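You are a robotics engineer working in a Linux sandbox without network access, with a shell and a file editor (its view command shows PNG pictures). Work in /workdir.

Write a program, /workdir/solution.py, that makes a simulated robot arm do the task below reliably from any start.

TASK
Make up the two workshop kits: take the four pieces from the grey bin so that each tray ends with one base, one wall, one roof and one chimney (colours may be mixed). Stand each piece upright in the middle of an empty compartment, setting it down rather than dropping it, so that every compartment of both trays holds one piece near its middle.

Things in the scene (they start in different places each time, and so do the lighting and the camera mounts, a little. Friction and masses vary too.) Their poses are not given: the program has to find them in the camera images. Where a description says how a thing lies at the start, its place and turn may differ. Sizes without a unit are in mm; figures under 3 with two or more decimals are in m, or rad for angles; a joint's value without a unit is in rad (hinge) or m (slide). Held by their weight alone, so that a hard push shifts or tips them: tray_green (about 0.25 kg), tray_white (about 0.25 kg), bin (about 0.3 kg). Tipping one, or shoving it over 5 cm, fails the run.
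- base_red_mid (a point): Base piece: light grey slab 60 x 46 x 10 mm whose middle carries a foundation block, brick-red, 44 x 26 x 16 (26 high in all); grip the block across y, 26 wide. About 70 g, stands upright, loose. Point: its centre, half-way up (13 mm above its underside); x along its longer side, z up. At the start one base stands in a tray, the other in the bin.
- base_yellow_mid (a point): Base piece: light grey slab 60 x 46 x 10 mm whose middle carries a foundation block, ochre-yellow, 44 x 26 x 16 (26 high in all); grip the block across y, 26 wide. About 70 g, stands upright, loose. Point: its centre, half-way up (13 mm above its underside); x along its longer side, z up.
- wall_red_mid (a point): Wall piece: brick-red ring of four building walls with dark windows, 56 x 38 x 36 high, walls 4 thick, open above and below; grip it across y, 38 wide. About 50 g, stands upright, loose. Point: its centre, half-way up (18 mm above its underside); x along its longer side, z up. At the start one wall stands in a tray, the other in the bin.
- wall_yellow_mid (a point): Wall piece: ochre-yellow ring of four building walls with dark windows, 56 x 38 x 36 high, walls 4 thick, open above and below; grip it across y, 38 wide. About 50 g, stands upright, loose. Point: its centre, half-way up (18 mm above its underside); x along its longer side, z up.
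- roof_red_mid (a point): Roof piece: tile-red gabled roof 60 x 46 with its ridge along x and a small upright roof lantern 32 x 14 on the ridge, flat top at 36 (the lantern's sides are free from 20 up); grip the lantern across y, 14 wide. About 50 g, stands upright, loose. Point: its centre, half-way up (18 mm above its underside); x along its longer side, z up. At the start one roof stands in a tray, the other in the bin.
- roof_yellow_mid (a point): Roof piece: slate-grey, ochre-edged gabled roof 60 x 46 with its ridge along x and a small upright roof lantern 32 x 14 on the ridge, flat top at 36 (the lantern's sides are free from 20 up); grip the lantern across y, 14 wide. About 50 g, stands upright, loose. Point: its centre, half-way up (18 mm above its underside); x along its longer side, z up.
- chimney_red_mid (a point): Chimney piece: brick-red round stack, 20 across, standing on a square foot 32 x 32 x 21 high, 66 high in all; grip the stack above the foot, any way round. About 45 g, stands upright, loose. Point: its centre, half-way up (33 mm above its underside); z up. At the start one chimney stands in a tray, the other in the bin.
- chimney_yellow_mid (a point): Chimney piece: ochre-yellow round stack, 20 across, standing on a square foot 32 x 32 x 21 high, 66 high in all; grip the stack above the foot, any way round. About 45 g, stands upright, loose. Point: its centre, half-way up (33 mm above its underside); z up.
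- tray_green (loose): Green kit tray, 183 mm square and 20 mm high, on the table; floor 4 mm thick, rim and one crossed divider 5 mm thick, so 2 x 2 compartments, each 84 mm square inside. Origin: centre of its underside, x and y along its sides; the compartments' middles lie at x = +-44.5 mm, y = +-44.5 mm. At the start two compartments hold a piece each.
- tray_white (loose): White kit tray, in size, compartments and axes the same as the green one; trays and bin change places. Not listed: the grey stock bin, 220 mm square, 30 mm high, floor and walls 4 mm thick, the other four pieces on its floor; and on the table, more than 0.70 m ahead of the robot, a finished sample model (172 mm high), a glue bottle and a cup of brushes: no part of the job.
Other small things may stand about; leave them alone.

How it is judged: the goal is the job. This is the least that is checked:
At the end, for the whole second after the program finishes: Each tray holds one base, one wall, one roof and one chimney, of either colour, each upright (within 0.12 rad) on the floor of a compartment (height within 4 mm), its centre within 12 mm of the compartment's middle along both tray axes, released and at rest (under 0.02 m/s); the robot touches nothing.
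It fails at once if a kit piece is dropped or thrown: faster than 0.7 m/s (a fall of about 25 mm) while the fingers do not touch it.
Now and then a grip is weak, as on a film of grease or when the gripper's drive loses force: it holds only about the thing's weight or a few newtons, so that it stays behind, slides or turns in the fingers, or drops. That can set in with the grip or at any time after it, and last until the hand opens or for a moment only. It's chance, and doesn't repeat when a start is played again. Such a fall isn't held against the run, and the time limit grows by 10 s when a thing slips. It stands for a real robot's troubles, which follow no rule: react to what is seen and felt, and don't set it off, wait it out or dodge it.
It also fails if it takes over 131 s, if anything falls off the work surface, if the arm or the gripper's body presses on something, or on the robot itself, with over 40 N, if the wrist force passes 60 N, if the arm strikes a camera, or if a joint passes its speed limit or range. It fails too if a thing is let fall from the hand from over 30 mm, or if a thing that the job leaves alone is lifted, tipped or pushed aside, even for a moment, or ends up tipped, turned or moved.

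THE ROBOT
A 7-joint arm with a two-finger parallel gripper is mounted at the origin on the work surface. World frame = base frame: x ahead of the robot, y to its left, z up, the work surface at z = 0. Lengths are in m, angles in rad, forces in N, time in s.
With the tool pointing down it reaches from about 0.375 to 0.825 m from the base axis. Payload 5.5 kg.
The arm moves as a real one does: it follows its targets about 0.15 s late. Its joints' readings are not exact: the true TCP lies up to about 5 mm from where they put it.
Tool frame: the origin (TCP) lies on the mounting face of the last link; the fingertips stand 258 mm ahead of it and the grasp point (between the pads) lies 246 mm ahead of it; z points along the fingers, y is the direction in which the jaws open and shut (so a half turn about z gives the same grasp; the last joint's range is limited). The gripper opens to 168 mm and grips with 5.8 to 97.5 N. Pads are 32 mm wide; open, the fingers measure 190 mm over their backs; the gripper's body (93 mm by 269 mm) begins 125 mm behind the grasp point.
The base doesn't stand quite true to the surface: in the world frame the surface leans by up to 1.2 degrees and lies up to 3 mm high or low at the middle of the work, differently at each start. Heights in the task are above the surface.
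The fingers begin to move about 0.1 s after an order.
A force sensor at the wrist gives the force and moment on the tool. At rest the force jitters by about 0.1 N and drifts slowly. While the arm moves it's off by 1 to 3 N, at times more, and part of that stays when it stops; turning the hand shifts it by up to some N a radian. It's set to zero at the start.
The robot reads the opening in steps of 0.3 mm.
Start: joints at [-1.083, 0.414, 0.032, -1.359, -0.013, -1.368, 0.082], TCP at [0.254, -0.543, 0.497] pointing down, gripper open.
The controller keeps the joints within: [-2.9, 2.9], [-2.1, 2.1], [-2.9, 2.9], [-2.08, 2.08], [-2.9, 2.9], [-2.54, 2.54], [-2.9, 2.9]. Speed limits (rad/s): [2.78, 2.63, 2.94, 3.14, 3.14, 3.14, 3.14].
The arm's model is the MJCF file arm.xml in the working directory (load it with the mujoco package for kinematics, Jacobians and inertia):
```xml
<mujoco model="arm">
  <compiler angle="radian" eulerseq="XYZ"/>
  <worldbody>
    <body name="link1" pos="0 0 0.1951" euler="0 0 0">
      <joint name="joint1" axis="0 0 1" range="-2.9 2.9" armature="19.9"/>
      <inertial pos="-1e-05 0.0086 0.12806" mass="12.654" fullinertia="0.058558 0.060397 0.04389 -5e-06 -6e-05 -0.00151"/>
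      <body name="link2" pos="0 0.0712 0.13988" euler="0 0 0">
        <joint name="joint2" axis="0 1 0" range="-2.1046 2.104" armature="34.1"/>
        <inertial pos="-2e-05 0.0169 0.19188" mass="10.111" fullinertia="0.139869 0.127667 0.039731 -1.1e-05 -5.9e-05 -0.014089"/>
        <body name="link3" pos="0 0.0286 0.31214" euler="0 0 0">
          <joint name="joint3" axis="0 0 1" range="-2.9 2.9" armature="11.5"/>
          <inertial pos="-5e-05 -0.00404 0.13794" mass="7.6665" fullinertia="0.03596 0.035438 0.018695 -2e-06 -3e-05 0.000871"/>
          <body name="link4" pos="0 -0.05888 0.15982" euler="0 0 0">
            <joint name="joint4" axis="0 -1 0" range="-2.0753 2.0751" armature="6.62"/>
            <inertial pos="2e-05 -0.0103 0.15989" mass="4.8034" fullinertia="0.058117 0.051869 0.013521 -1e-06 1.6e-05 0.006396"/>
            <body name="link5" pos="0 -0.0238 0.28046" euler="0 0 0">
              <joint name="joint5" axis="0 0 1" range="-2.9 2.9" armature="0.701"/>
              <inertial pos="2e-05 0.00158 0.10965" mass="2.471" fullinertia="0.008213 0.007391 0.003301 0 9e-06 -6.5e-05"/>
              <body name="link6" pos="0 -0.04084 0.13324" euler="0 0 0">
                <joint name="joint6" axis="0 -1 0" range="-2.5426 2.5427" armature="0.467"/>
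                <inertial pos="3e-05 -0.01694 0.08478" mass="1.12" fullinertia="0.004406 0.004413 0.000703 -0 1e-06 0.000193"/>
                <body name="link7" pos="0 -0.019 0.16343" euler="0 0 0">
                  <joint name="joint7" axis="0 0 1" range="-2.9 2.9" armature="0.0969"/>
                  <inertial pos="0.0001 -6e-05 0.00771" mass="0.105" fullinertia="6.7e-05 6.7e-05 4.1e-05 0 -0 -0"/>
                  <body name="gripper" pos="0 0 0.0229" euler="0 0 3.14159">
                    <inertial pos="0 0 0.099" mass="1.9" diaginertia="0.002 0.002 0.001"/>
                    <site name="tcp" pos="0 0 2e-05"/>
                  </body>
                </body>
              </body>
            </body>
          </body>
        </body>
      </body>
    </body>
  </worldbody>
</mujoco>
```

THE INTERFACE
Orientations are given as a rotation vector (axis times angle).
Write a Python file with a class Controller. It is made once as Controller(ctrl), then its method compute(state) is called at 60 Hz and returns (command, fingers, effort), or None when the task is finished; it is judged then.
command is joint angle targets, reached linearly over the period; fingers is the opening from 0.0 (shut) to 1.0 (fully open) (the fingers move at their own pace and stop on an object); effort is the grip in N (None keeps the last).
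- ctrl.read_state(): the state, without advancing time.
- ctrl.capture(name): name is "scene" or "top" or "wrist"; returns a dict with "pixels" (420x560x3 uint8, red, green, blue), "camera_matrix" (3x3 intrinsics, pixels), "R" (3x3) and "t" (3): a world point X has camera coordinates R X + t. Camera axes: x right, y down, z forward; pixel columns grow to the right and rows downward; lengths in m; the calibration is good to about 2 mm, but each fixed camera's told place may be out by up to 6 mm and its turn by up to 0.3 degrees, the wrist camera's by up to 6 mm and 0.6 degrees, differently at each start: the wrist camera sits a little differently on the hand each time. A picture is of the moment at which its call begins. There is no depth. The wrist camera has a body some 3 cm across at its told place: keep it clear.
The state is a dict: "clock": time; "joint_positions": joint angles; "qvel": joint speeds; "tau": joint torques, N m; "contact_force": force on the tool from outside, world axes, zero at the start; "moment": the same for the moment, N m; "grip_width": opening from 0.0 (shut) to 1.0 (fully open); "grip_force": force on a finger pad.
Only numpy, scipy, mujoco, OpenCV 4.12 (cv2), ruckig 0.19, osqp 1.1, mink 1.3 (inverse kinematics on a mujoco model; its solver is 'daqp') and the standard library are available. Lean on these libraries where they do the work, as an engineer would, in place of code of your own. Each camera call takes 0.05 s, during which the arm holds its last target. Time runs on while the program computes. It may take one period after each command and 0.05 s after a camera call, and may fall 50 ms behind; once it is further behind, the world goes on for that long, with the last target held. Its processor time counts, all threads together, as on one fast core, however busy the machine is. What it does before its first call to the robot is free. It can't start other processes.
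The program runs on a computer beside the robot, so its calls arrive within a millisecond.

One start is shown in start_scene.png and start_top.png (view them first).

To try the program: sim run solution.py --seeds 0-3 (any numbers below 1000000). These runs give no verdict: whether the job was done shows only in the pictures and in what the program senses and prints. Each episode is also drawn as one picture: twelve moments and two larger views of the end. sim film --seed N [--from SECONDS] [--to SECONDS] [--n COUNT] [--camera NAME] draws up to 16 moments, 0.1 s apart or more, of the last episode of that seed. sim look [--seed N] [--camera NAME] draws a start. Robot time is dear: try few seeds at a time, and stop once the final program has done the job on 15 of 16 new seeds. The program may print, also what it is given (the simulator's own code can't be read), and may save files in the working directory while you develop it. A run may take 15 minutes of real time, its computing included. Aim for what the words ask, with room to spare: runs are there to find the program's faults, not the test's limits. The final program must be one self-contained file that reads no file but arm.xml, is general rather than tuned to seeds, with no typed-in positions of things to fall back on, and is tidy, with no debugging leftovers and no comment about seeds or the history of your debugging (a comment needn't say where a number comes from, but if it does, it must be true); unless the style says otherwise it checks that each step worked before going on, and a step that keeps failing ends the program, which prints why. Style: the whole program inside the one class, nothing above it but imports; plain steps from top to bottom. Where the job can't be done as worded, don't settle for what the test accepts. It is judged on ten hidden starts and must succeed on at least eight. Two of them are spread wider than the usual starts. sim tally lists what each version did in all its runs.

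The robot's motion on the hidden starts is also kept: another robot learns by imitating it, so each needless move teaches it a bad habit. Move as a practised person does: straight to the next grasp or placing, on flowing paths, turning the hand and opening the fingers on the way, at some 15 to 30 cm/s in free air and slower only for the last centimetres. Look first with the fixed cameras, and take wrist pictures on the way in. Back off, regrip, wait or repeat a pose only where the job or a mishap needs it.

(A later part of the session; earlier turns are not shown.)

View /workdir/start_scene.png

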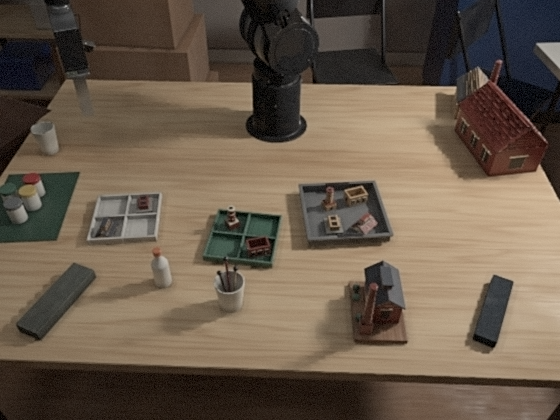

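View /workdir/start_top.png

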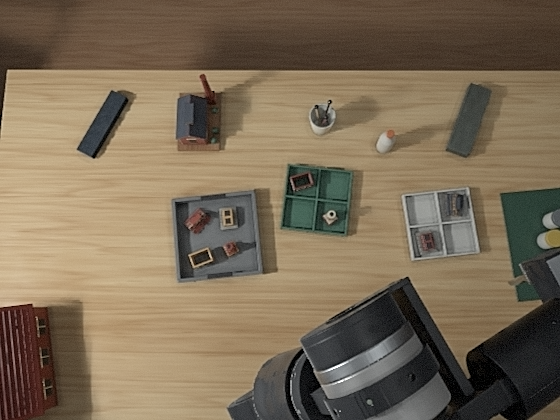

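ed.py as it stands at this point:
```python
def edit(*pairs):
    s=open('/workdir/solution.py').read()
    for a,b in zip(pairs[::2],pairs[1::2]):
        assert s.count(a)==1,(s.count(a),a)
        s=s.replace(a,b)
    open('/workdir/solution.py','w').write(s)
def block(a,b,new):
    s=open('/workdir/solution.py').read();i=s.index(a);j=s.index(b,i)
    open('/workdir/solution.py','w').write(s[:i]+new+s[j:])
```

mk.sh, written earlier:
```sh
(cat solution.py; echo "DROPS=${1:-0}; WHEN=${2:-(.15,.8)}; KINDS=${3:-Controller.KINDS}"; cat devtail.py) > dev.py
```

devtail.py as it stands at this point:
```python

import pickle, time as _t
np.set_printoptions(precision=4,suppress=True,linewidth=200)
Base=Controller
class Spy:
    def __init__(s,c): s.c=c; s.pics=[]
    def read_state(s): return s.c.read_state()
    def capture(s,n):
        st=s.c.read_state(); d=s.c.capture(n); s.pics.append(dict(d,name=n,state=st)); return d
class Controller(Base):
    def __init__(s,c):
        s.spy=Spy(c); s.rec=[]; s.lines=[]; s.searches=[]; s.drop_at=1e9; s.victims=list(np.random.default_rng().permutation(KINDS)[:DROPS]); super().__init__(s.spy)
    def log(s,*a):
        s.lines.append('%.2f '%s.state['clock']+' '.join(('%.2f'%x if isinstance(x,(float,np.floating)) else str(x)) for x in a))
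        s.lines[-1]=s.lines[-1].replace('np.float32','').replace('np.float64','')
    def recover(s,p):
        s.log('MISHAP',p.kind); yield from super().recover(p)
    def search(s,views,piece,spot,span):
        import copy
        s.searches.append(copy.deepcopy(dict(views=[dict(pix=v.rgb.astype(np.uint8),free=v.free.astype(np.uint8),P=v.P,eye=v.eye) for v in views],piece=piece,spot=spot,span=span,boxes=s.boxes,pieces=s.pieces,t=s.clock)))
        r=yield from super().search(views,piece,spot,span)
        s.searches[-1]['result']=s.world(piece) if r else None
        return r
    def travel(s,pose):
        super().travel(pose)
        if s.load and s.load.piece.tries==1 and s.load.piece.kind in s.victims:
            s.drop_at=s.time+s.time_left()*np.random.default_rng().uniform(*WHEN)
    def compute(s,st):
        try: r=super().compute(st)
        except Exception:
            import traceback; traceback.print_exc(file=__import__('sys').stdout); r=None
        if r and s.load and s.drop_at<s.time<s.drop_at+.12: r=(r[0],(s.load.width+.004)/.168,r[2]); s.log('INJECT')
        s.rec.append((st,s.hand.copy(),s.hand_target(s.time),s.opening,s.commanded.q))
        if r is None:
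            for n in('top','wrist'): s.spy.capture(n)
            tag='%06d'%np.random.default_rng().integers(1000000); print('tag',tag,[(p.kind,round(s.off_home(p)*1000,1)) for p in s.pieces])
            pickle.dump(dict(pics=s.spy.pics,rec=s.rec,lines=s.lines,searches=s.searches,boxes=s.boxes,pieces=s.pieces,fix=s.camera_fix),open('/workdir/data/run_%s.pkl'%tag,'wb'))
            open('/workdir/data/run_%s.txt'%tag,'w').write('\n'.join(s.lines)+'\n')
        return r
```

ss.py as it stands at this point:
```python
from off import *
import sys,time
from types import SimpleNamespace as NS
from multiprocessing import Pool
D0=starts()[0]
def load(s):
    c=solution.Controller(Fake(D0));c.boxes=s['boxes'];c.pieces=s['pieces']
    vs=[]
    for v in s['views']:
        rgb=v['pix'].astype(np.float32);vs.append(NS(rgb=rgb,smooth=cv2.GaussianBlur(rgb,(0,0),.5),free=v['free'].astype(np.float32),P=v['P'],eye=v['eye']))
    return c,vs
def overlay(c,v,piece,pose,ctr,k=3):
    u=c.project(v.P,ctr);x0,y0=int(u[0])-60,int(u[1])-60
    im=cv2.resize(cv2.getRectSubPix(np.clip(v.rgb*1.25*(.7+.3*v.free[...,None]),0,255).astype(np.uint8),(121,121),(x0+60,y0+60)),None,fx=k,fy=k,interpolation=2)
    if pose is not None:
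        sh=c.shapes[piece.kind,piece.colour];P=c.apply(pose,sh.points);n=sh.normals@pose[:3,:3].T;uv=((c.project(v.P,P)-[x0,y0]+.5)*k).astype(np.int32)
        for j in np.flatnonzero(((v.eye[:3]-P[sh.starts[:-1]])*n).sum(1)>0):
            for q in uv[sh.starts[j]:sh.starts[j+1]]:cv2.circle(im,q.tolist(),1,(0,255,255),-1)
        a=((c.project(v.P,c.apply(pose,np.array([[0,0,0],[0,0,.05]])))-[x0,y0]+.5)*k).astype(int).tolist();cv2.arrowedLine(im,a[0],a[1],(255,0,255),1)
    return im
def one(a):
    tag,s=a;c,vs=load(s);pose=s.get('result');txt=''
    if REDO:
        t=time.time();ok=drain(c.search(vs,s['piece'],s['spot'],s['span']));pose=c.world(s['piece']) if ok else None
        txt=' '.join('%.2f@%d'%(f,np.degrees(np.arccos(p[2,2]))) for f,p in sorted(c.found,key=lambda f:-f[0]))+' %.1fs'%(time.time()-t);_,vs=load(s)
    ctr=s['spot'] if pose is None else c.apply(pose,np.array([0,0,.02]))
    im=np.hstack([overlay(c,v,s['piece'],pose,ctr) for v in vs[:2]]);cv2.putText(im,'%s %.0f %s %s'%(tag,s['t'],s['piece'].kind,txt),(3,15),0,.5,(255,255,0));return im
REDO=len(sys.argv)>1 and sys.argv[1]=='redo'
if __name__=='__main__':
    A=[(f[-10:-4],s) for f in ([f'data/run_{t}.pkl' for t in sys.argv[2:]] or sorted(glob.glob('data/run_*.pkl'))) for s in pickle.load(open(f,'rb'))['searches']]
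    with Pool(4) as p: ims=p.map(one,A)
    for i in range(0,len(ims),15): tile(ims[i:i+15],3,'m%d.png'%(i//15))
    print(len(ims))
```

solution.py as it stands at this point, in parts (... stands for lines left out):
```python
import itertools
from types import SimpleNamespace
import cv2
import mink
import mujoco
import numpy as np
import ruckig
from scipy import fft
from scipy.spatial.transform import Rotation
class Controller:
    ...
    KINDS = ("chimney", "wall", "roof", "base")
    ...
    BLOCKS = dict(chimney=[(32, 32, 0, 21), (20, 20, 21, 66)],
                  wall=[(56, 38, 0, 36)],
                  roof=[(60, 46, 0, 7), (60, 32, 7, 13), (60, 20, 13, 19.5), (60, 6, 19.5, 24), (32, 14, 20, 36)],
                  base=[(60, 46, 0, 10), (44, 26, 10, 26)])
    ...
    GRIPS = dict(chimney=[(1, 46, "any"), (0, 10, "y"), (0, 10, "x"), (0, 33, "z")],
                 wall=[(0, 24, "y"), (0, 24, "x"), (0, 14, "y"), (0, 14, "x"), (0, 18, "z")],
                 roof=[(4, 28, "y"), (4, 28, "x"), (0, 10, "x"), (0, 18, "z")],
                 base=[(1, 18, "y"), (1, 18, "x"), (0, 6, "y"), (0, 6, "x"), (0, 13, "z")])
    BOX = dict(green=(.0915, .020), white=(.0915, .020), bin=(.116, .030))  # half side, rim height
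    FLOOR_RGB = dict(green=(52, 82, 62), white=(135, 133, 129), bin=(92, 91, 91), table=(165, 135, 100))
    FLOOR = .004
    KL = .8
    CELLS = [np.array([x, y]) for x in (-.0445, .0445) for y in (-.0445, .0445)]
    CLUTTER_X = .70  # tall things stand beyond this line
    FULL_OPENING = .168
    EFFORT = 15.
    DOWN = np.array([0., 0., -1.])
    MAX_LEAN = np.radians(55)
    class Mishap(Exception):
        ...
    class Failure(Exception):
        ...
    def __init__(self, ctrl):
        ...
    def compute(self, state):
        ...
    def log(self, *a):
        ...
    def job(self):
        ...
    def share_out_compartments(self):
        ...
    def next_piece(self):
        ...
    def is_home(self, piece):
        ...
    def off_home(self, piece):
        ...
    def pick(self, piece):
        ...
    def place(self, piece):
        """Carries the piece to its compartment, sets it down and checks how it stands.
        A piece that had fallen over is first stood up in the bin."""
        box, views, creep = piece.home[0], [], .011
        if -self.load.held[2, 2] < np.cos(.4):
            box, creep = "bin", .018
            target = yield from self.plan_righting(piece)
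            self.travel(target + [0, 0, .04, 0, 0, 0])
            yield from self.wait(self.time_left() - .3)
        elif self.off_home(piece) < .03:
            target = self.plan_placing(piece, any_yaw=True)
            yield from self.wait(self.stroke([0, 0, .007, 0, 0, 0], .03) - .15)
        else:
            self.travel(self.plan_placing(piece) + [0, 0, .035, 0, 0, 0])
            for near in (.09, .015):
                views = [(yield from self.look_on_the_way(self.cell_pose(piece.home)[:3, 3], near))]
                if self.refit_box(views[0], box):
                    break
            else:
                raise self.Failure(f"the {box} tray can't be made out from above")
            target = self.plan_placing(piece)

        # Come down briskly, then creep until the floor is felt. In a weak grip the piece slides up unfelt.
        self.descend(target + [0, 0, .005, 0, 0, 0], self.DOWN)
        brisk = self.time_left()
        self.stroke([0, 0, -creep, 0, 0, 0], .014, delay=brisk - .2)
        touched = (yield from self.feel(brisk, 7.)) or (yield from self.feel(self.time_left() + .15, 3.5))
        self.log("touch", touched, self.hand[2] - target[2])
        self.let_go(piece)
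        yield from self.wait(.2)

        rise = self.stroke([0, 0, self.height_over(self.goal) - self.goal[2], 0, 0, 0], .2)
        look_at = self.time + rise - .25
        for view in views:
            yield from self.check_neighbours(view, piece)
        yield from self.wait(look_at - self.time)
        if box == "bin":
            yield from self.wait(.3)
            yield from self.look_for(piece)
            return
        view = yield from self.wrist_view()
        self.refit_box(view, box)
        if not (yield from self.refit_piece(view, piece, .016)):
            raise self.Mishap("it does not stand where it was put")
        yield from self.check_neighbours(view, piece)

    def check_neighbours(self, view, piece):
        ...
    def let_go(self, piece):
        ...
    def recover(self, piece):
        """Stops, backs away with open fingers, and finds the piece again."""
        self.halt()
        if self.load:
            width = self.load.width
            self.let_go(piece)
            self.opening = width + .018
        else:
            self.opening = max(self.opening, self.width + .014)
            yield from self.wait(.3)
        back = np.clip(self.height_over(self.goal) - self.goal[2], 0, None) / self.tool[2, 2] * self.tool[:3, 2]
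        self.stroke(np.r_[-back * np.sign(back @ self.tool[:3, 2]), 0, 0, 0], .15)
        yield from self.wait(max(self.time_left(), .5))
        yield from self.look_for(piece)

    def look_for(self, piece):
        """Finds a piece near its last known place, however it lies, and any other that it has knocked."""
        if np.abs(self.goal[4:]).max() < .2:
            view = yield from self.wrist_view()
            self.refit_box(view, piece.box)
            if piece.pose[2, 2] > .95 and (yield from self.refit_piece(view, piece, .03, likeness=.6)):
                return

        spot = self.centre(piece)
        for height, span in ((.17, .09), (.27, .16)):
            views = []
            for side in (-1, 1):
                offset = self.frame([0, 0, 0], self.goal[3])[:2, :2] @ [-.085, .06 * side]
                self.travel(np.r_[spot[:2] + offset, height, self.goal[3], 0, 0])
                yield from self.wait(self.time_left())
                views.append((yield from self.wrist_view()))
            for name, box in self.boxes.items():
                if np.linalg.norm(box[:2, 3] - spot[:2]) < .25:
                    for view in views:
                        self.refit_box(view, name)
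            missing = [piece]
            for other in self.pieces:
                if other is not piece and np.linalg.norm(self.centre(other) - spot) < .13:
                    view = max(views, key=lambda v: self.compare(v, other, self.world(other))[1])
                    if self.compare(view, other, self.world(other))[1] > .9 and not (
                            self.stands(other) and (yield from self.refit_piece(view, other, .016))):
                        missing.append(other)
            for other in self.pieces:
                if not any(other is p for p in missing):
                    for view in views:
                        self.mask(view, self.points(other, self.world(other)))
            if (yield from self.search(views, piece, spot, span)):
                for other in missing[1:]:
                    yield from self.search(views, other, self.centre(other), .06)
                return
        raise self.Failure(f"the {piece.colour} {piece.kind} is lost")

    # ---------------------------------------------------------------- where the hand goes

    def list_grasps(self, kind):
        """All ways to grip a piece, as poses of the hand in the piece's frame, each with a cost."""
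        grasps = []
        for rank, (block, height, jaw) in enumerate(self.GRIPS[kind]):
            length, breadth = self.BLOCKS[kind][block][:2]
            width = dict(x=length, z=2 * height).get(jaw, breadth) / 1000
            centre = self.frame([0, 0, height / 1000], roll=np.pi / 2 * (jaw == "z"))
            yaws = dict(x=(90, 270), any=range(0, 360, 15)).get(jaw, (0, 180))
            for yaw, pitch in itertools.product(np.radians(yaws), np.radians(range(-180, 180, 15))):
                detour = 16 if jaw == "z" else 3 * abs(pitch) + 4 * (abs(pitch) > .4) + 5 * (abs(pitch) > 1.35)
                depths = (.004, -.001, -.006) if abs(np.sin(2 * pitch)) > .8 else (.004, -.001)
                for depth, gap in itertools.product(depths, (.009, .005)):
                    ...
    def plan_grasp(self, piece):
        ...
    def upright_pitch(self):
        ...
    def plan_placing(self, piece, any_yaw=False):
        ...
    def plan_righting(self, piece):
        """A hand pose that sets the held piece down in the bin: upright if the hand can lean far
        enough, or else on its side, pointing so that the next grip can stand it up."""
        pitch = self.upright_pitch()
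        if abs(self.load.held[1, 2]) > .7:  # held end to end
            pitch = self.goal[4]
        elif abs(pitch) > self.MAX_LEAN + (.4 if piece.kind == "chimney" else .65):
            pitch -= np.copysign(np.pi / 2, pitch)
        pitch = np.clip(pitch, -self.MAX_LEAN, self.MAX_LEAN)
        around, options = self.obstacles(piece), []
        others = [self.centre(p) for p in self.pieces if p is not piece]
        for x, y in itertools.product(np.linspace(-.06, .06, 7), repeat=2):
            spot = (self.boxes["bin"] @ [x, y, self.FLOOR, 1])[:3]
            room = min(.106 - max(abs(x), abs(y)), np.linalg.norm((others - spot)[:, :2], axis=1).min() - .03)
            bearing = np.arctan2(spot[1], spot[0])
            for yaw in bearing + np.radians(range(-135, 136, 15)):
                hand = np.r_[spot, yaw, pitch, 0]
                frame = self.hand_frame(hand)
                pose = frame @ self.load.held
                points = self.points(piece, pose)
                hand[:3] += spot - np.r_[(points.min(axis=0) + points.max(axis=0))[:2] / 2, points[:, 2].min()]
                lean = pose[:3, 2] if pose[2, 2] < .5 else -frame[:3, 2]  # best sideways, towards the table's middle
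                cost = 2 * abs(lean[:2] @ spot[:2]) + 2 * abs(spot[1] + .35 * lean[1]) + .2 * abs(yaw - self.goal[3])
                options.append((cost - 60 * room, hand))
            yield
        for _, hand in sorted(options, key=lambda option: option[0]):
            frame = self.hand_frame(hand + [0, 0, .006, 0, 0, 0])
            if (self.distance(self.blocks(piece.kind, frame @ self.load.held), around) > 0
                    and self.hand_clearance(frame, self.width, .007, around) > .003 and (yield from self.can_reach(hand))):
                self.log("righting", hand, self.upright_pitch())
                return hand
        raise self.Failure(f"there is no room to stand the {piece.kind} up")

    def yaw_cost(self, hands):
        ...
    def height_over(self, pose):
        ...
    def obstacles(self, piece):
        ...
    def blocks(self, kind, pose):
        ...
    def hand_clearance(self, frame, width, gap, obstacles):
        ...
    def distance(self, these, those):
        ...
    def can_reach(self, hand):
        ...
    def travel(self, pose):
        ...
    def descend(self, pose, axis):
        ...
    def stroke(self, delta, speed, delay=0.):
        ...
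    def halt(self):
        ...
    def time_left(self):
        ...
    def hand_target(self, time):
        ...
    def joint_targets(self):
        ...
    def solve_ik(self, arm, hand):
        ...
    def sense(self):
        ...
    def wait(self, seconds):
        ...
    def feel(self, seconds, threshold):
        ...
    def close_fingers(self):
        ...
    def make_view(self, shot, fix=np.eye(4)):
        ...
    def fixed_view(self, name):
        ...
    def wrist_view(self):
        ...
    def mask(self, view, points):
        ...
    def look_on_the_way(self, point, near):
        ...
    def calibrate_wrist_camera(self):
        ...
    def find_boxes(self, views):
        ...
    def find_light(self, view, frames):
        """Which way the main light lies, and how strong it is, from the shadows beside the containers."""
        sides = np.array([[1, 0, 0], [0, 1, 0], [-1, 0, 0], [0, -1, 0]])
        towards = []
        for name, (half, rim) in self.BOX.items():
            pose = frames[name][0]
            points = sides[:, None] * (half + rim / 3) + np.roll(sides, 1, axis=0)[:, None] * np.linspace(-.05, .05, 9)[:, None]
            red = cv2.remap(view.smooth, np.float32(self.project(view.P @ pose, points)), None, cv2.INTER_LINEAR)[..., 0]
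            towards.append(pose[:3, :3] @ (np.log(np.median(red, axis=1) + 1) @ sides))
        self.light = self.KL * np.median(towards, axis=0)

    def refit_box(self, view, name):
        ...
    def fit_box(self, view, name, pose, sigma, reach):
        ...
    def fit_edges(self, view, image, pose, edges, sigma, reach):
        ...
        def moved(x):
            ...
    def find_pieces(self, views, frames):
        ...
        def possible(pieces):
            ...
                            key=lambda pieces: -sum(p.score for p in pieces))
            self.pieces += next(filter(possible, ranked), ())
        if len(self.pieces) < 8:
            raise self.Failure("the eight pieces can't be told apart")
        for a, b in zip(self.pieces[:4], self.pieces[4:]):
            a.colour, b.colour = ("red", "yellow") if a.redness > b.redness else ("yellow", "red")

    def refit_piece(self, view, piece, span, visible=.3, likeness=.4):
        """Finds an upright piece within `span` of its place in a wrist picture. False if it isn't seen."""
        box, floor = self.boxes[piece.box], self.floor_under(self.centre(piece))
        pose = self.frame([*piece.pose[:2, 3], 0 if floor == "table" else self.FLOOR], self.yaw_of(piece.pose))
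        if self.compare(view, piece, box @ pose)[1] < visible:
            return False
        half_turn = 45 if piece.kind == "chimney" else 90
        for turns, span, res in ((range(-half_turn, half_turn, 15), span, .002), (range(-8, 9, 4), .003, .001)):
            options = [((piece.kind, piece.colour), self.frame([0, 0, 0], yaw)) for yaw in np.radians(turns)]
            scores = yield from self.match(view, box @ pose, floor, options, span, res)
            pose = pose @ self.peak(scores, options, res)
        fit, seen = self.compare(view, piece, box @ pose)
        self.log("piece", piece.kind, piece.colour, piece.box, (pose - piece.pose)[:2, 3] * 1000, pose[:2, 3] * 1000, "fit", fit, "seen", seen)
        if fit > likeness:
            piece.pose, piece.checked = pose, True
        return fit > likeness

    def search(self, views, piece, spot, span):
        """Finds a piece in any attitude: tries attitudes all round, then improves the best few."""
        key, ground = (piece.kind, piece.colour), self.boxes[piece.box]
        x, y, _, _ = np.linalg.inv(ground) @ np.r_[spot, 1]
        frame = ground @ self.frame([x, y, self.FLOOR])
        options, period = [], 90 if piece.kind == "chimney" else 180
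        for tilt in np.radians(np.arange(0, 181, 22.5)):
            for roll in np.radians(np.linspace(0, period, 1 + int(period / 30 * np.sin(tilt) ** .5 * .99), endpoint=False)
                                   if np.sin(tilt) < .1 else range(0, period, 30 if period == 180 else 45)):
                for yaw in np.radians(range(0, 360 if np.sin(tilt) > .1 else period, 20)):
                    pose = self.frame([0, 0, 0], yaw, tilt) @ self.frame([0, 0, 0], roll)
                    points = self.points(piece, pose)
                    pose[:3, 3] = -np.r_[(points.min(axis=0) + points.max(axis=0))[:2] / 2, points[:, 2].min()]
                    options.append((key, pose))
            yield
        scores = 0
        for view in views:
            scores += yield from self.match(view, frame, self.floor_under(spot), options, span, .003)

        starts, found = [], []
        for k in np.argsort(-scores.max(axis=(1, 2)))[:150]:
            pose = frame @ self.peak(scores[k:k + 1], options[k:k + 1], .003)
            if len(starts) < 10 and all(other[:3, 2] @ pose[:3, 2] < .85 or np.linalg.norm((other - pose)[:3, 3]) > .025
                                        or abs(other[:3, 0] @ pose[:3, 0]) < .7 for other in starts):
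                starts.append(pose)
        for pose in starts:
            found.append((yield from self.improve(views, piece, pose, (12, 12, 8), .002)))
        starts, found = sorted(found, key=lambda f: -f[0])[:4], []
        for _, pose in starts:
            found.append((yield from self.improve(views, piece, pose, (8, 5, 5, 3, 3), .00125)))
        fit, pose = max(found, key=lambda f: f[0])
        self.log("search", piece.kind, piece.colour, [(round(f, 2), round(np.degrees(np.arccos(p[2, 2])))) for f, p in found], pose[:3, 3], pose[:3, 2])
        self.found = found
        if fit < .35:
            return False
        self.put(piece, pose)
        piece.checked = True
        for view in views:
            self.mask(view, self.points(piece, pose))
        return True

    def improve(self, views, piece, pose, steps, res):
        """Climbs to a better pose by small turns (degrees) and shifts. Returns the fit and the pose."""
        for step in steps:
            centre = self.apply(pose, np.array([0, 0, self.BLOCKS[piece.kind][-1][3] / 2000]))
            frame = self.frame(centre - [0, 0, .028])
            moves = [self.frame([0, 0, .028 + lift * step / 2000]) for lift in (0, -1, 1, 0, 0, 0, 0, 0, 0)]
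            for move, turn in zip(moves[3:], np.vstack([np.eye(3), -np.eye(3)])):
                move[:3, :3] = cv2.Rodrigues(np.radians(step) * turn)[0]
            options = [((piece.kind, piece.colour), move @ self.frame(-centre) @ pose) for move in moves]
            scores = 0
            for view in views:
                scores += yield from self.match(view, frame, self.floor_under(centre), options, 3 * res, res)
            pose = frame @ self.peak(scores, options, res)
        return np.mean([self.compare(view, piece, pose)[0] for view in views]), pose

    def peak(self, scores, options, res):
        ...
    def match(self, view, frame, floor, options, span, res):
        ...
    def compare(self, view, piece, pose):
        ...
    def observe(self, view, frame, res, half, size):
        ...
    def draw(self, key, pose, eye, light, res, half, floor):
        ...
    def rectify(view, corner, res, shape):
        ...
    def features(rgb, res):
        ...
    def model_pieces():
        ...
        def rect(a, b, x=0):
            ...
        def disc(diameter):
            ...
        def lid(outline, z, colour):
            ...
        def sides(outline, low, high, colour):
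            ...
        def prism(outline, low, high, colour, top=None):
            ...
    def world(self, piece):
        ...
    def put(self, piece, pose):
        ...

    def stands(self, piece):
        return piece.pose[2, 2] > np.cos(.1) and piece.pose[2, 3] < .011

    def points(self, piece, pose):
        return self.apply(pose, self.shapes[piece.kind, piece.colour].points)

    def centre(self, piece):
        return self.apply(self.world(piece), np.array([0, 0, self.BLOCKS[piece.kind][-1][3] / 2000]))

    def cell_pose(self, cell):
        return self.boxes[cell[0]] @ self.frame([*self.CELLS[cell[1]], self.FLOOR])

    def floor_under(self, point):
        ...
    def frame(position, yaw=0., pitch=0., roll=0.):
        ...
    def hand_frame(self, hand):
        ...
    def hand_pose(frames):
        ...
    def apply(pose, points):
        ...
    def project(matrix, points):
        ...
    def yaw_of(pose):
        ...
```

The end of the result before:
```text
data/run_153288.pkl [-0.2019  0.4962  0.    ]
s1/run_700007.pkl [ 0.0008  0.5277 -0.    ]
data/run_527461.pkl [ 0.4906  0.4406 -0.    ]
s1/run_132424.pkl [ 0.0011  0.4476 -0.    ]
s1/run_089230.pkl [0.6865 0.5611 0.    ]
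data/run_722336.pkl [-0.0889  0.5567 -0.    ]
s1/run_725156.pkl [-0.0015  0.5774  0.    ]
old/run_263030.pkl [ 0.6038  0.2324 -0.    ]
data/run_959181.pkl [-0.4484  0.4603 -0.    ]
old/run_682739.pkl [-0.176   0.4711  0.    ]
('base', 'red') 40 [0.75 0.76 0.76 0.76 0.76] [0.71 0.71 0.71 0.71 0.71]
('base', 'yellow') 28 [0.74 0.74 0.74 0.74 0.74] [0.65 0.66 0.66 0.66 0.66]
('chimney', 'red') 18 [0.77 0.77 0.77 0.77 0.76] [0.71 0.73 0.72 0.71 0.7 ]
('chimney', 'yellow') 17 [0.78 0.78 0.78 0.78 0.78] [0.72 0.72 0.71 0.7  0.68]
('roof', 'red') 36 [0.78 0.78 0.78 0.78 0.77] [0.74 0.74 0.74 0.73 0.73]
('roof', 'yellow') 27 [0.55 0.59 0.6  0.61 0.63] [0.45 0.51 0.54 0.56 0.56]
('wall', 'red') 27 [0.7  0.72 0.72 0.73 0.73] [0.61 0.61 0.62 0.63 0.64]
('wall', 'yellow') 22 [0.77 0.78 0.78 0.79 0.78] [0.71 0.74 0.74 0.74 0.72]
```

```bash
cd /workdir; python - <<'E'
from ed import *
edit('    KL = .8\n','','self.KL * np.median','np.median','likeness=.4)','likeness=.47)',
'''            else:
                raise self.Failure(f"the {box} tray can't be made out from above")
''','''            if not any(p.checked for p in self.pieces if p.box == box) and not seen:
                raise self.Failure(f"the {box} tray can't be made out from above")
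''','''                if self.refit_box(views[0], box):
                    break
''','''                if seen := self.refit_box(views[0], box):
                    break
''',
'''        if box == "bin":
            yield from self.wait(.3)
            yield from self.look_for(piece)
''','''        if box == "bin":
            yield from self.look_for(piece)
''',
'''            room = min(.106 - max(abs(x), abs(y)), np.linalg.norm((others - spot)[:, :2], axis=1).min() - .03)
''','',
'''                cost = 2 * abs(lean''','''                ends = spot + np.outer([-.015, .03] if pose[2, 2] < .5 else [0], lean)
                room = min(.106 - np.abs((ends - stock[:3, 3]) @ stock[:3, :2]).max(),
                           np.linalg.norm((ends[:, None] - others)[..., :2], axis=2).min() - .03)
                cost = 2 * abs(lean''',
'''        around, options = self.obstacles(piece), []
''','''        stock, around, options = self.boxes["bin"], self.obstacles(piece), []
''','spot = (self.boxes["bin"] @ [x, y','spot = (stock @ [x, y')
block('    def look_for','    # ---------------------------------------------------------------- where','''    def look_for(self, piece):
        """Finds a piece near its last known place: from where the hand is if it plainly stands
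        upright, else from two sides, and failing that from higher up."""
        spot, yaw = self.centre(piece), self.goal[3]
        if np.abs(self.goal[4:]).max() < .2 and (yield from self.glance((yield from self.wrist_view()), piece)):
            return
        for height, span in ((.17, .09), (.27, .16)):
            views = []
            for side in (-1, 1):
                self.travel(np.r_[self.apply(self.frame(spot, yaw), np.array([-.085, .08 * side, 0]))[:2], height, yaw, 0, 0])
                yield from self.wait(self.time_left())
                views.append((yield from self.wrist_view()))
                if len(views) == 1 and (yield from self.glance(views[0], piece)):
                    return
            knocked = yield from self.find_knocked(views, piece)
            for other, view in itertools.product(self.pieces, views):
                if not any(other is p for p in [piece] + knocked):
                    self.mask(view, self.points(other, self.world(other)))
            if (yield from self.search(views, piece, span)):
                for other in knocked:
                    yield from self.search(views, other, .06)
                return
        raise self.Failure(f"the {piece.colour} {piece.kind} is lost")

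    def glance(self, view, piece):
        """True if the piece plainly stands upright near its last place and has knocked nothing over."""
        self.refit_box(view, piece.box)
        return (piece.pose[2, 2] > .75 and (yield from self.refit_piece(view, piece, .03, likeness=.57))
                and not (yield from self.find_knocked([view], piece)))

    def find_knocked(self, views, piece):
        """Measures what lies around a fallen piece anew; returns the pieces that are no longer as they were."""
        spot, knocked = self.centre(piece), []
        for name, view in itertools.product(self.BOX, views):
            if np.linalg.norm((self.boxes[name][:3, 3] - spot)[:2]) < .2:
                self.refit_box(view, name)
        for other in self.pieces:
            if other is not piece and np.linalg.norm((self.centre(other) - spot)[:2]) < .13:
                in_sight, k = max((self.compare(view, other, self.world(other))[1], k) for k, view in enumerate(views))
                if in_sight < .9:
                    other.checked = False
                elif not (self.stands(other) and (yield from self.refit_piece(views[k], other, .016))):
                    knocked.append(other)
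        return knocked

''')
block('    def search(','    def improve','''    def search(self, views, piece, span):
        """Finds a piece in any attitude near its last place: tries attitudes all round, improves the best few."""
        ground, expected_up = self.boxes[piece.box], self.world(piece)[:3, 2]
        frame = ground @ self.frame([*self.apply(np.linalg.inv(ground), self.centre(piece))[:2], self.FLOOR])
        options, period = [], 90 if piece.kind == "chimney" else 180
        for tilt in np.linspace(0, np.pi, 9):
            level = np.sin(tilt) < .1
            for roll, yaw in itertools.product([0] if level else range(0, period, 30), range(0, period if level else 360, 20)):
                pose = self.frame([0, 0, 0], np.radians(yaw), tilt) @ self.frame([0, 0, 0], np.radians(roll))
                pose[:3, 3] = -self.footing(piece, pose)
                options.append(((piece.kind, piece.colour), pose))
            yield
        scores = 0
        for view in views:
            scores += yield from self.match(view, frame, self.floor_under(frame[:3, 3]), options, span, .003)

        poses = []
        for k in np.argsort(-scores.max(axis=(1, 2)))[:150]:
            pose = frame @ self.peak(scores[k:k + 1], options[k:k + 1], .003)
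            if all(other[:3, 2] @ pose[:3, 2] < .85 or abs(other[:3, 0] @ pose[:3, 0]) < .7
                   or np.linalg.norm((other - pose)[:3, 3]) > .025 for other in poses):
                poses.append(pose)
        for count, steps, res in ((10, (12, 12, 8), .002), (4, (8, 8, 5, 5, 3, 3), .00125)):
            found = []
            for pose in poses[:count]:
                fit, pose = yield from self.improve(views, piece, pose, steps, res)
                found.append((fit + .015 * pose[:3, 2] @ expected_up, pose))  # a wall looks much the same upside down
            found.sort(key=lambda entry: -entry[0])
            poses = [pose for _, pose in found]
        fit, pose = found[0]
        self.log("search", piece.kind, piece.colour, [(round(f, 2), round(np.degrees(np.arccos(p[2, 2])))) for f, p in found], pose[:3, 3], pose[:3, 2])
        self.found = found
        if fit < .38:
            return False

        for view in views:
            self.mask(view, self.points(piece, pose))
        self.put(piece, pose)
        points = self.points(piece, piece.pose)
        lowest = points[points[:, 2].argmin()]
        over_floor = lowest[2] - self.FLOOR * (self.floor_under(self.apply(self.boxes[piece.box], lowest)) != "table")
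        if over_floor < .005:
            piece.pose[2, 3] -= over_floor
        piece.checked = True
        return True

''')
edit('''                points = self.points(piece, pose)
                hand[:3] += spot - np.r_[(points.min(axis=0) + points.max(axis=0))[:2] / 2, points[:, 2].min()]
''','''                hand[:3] += spot - self.footing(piece, pose)
''','''    def centre(self, piece):''','''    def footing(self, piece, pose):
        """The point under the middle of a piece, level with its lowest corner."""
        points = self.points(piece, pose)
        return np.r_[(points.min(axis=0) + points.max(axis=0))[:2] / 2, points[:, 2].min()]

    def centre(self, piece):''',
'''        back = np.clip(self.height_over(self.goal) - self.goal[2], 0, None) / self.tool[2, 2] * self.tool[:3, 2]
        self.stroke(np.r_[-back * np.sign(back @ self.tool[:3, 2]), 0, 0, 0], .15)
''','''        rise = max(self.height_over(self.goal) - self.goal[2], 0)
        self.stroke(np.r_[self.tool[:3, 2] / self.tool[2, 2] * rise, 0, 0, 0], .15)
''')
s=open('devtail.py').read()
s=s.replace("def search(s,views,piece,spot,span):","def search(s,views,piece,span):\n        spot=s.centre(piece)").replace("super().search(views,piece,spot,span)","super().search(views,piece,span)").replace("round(s.off_home(p)*1000,1)","float(round(s.off_home(p)*1000,1))").replace("(p.kind,float","(float").replace("t=s.clock)","t=s.clock,light=s.light)")
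open('devtail.py','w').write(s)
s=open('ss.py').read()
s=s.replace("s['piece'],s['spot'],s['span']","s['piece'],s['span']").replace("    vs=[]\n","    vs=[];c.light=s.get('light',np.array([0,.45,0]))\n")
open('ss.py','w').write(s)
E
export OMP_NUM_THREADS=1 OPENBLAS_NUM_THREADS=1; python ss.py redo; mv data/run_* s1/; sh mk.sh 0; sim run dev.py --seeds 10-17 | grep -v drawn
```

View /workdir/m0.png

```text
12
seed 10: ran (34.2 s, 0.05 s of it while the program computed)
  peaks (forces smoothed over 0.04 s; joint_speed as a share of its limit): {'wrist_N': 23.92, 'joint_speed': 0.35}
  printed:
    Both kits are made up.
    tag 791677 [2.0, 3.6, 1.3, 1.6, 3.5, 7.0, 2.0, 3.3]
seed 11: ran (32.15 s, 0.12 s of it while the program computed)
  peaks (forces smoothed over 0.04 s; joint_speed as a share of its limit): {'wrist_N': 29.57, 'joint_speed': 0.45}
  printed:
    Both kits are made up.
    tag 888589 [0.7, 6.8, 1.4, 1.4, 4.2, 3.5, 3.5, 0.8]
seed 12: ran (34.61 s, 0.07 s of it while the program computed)
  peaks (forces smoothed over 0.04 s; joint_speed as a share of its limit): {'wrist_N': 27.5, 'joint_speed': 0.31}
  printed:
    Both kits are made up.
    tag 441993 [0.8, 2.6, 0.8, 1.0, 2.8, 6.9, 4.2, 3.3]
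seed 13: ran (37.08 s)
  peaks (forces smoothed over 0.04 s; joint_speed as a share of its limit): {'wrist_N': 26.14, 'joint_speed': 0.54}
  printed:
    Both kits are made up.
    tag 283263 [0.5, 2.6, 1.1, 0.5, 2.8, 0.6, 4.3, 4.5]
seed 14: ran (37.46 s, 0.06 s of it while the program computed)
  peaks (forces smoothed over 0.04 s; joint_speed as a share of its limit): {'wrist_N': 27.02, 'joint_speed': 0.31}
  printed:
    Both kits are made up.
    tag 630705 [0.8, 3.2, 0.8, 0.7, 1.0, 1.5, 3.5, 3.0]
seed 15: ran (34.17 s)
  peaks (forces smoothed over 0.04 s; joint_speed as a share of its limit): {'wrist_N': 21.47, 'joint_speed': 0.32}
  printed:
    Both kits are made up.
    tag 052209 [3.3, 6.1, 4.1, 2.1, 4.0, 2.7, 2.0, 3.8]
seed 16: ran (38.92 s, 0.07 s of it while the program computed)
  peaks (forces smoothed over 0.04 s; joint_speed as a share of its limit): {'wrist_N': 26.9, 'joint_speed': 0.37}
  printed:
    Both kits are made up.
    tag 686274 [2.0, 0.5, 0.8, 1.8, 3.1, 0.9, 4.2, 1.7]
seed 17: ran (33.56 s, 0.07 s of it while the program computed)
  peaks (forces smoothed over 0.04 s; joint_speed as a share of its limit): {'wrist_N': 28.52, 'joint_speed': 0.48}
  printed:
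    25.7 s, red base: it slipped out of the fingers
    Both kits are made up.
    tag 202700 [1.0, 1.2, 2.5, 0.5, 4.5, 1.0, 6.1, 2.9]
8 run
```

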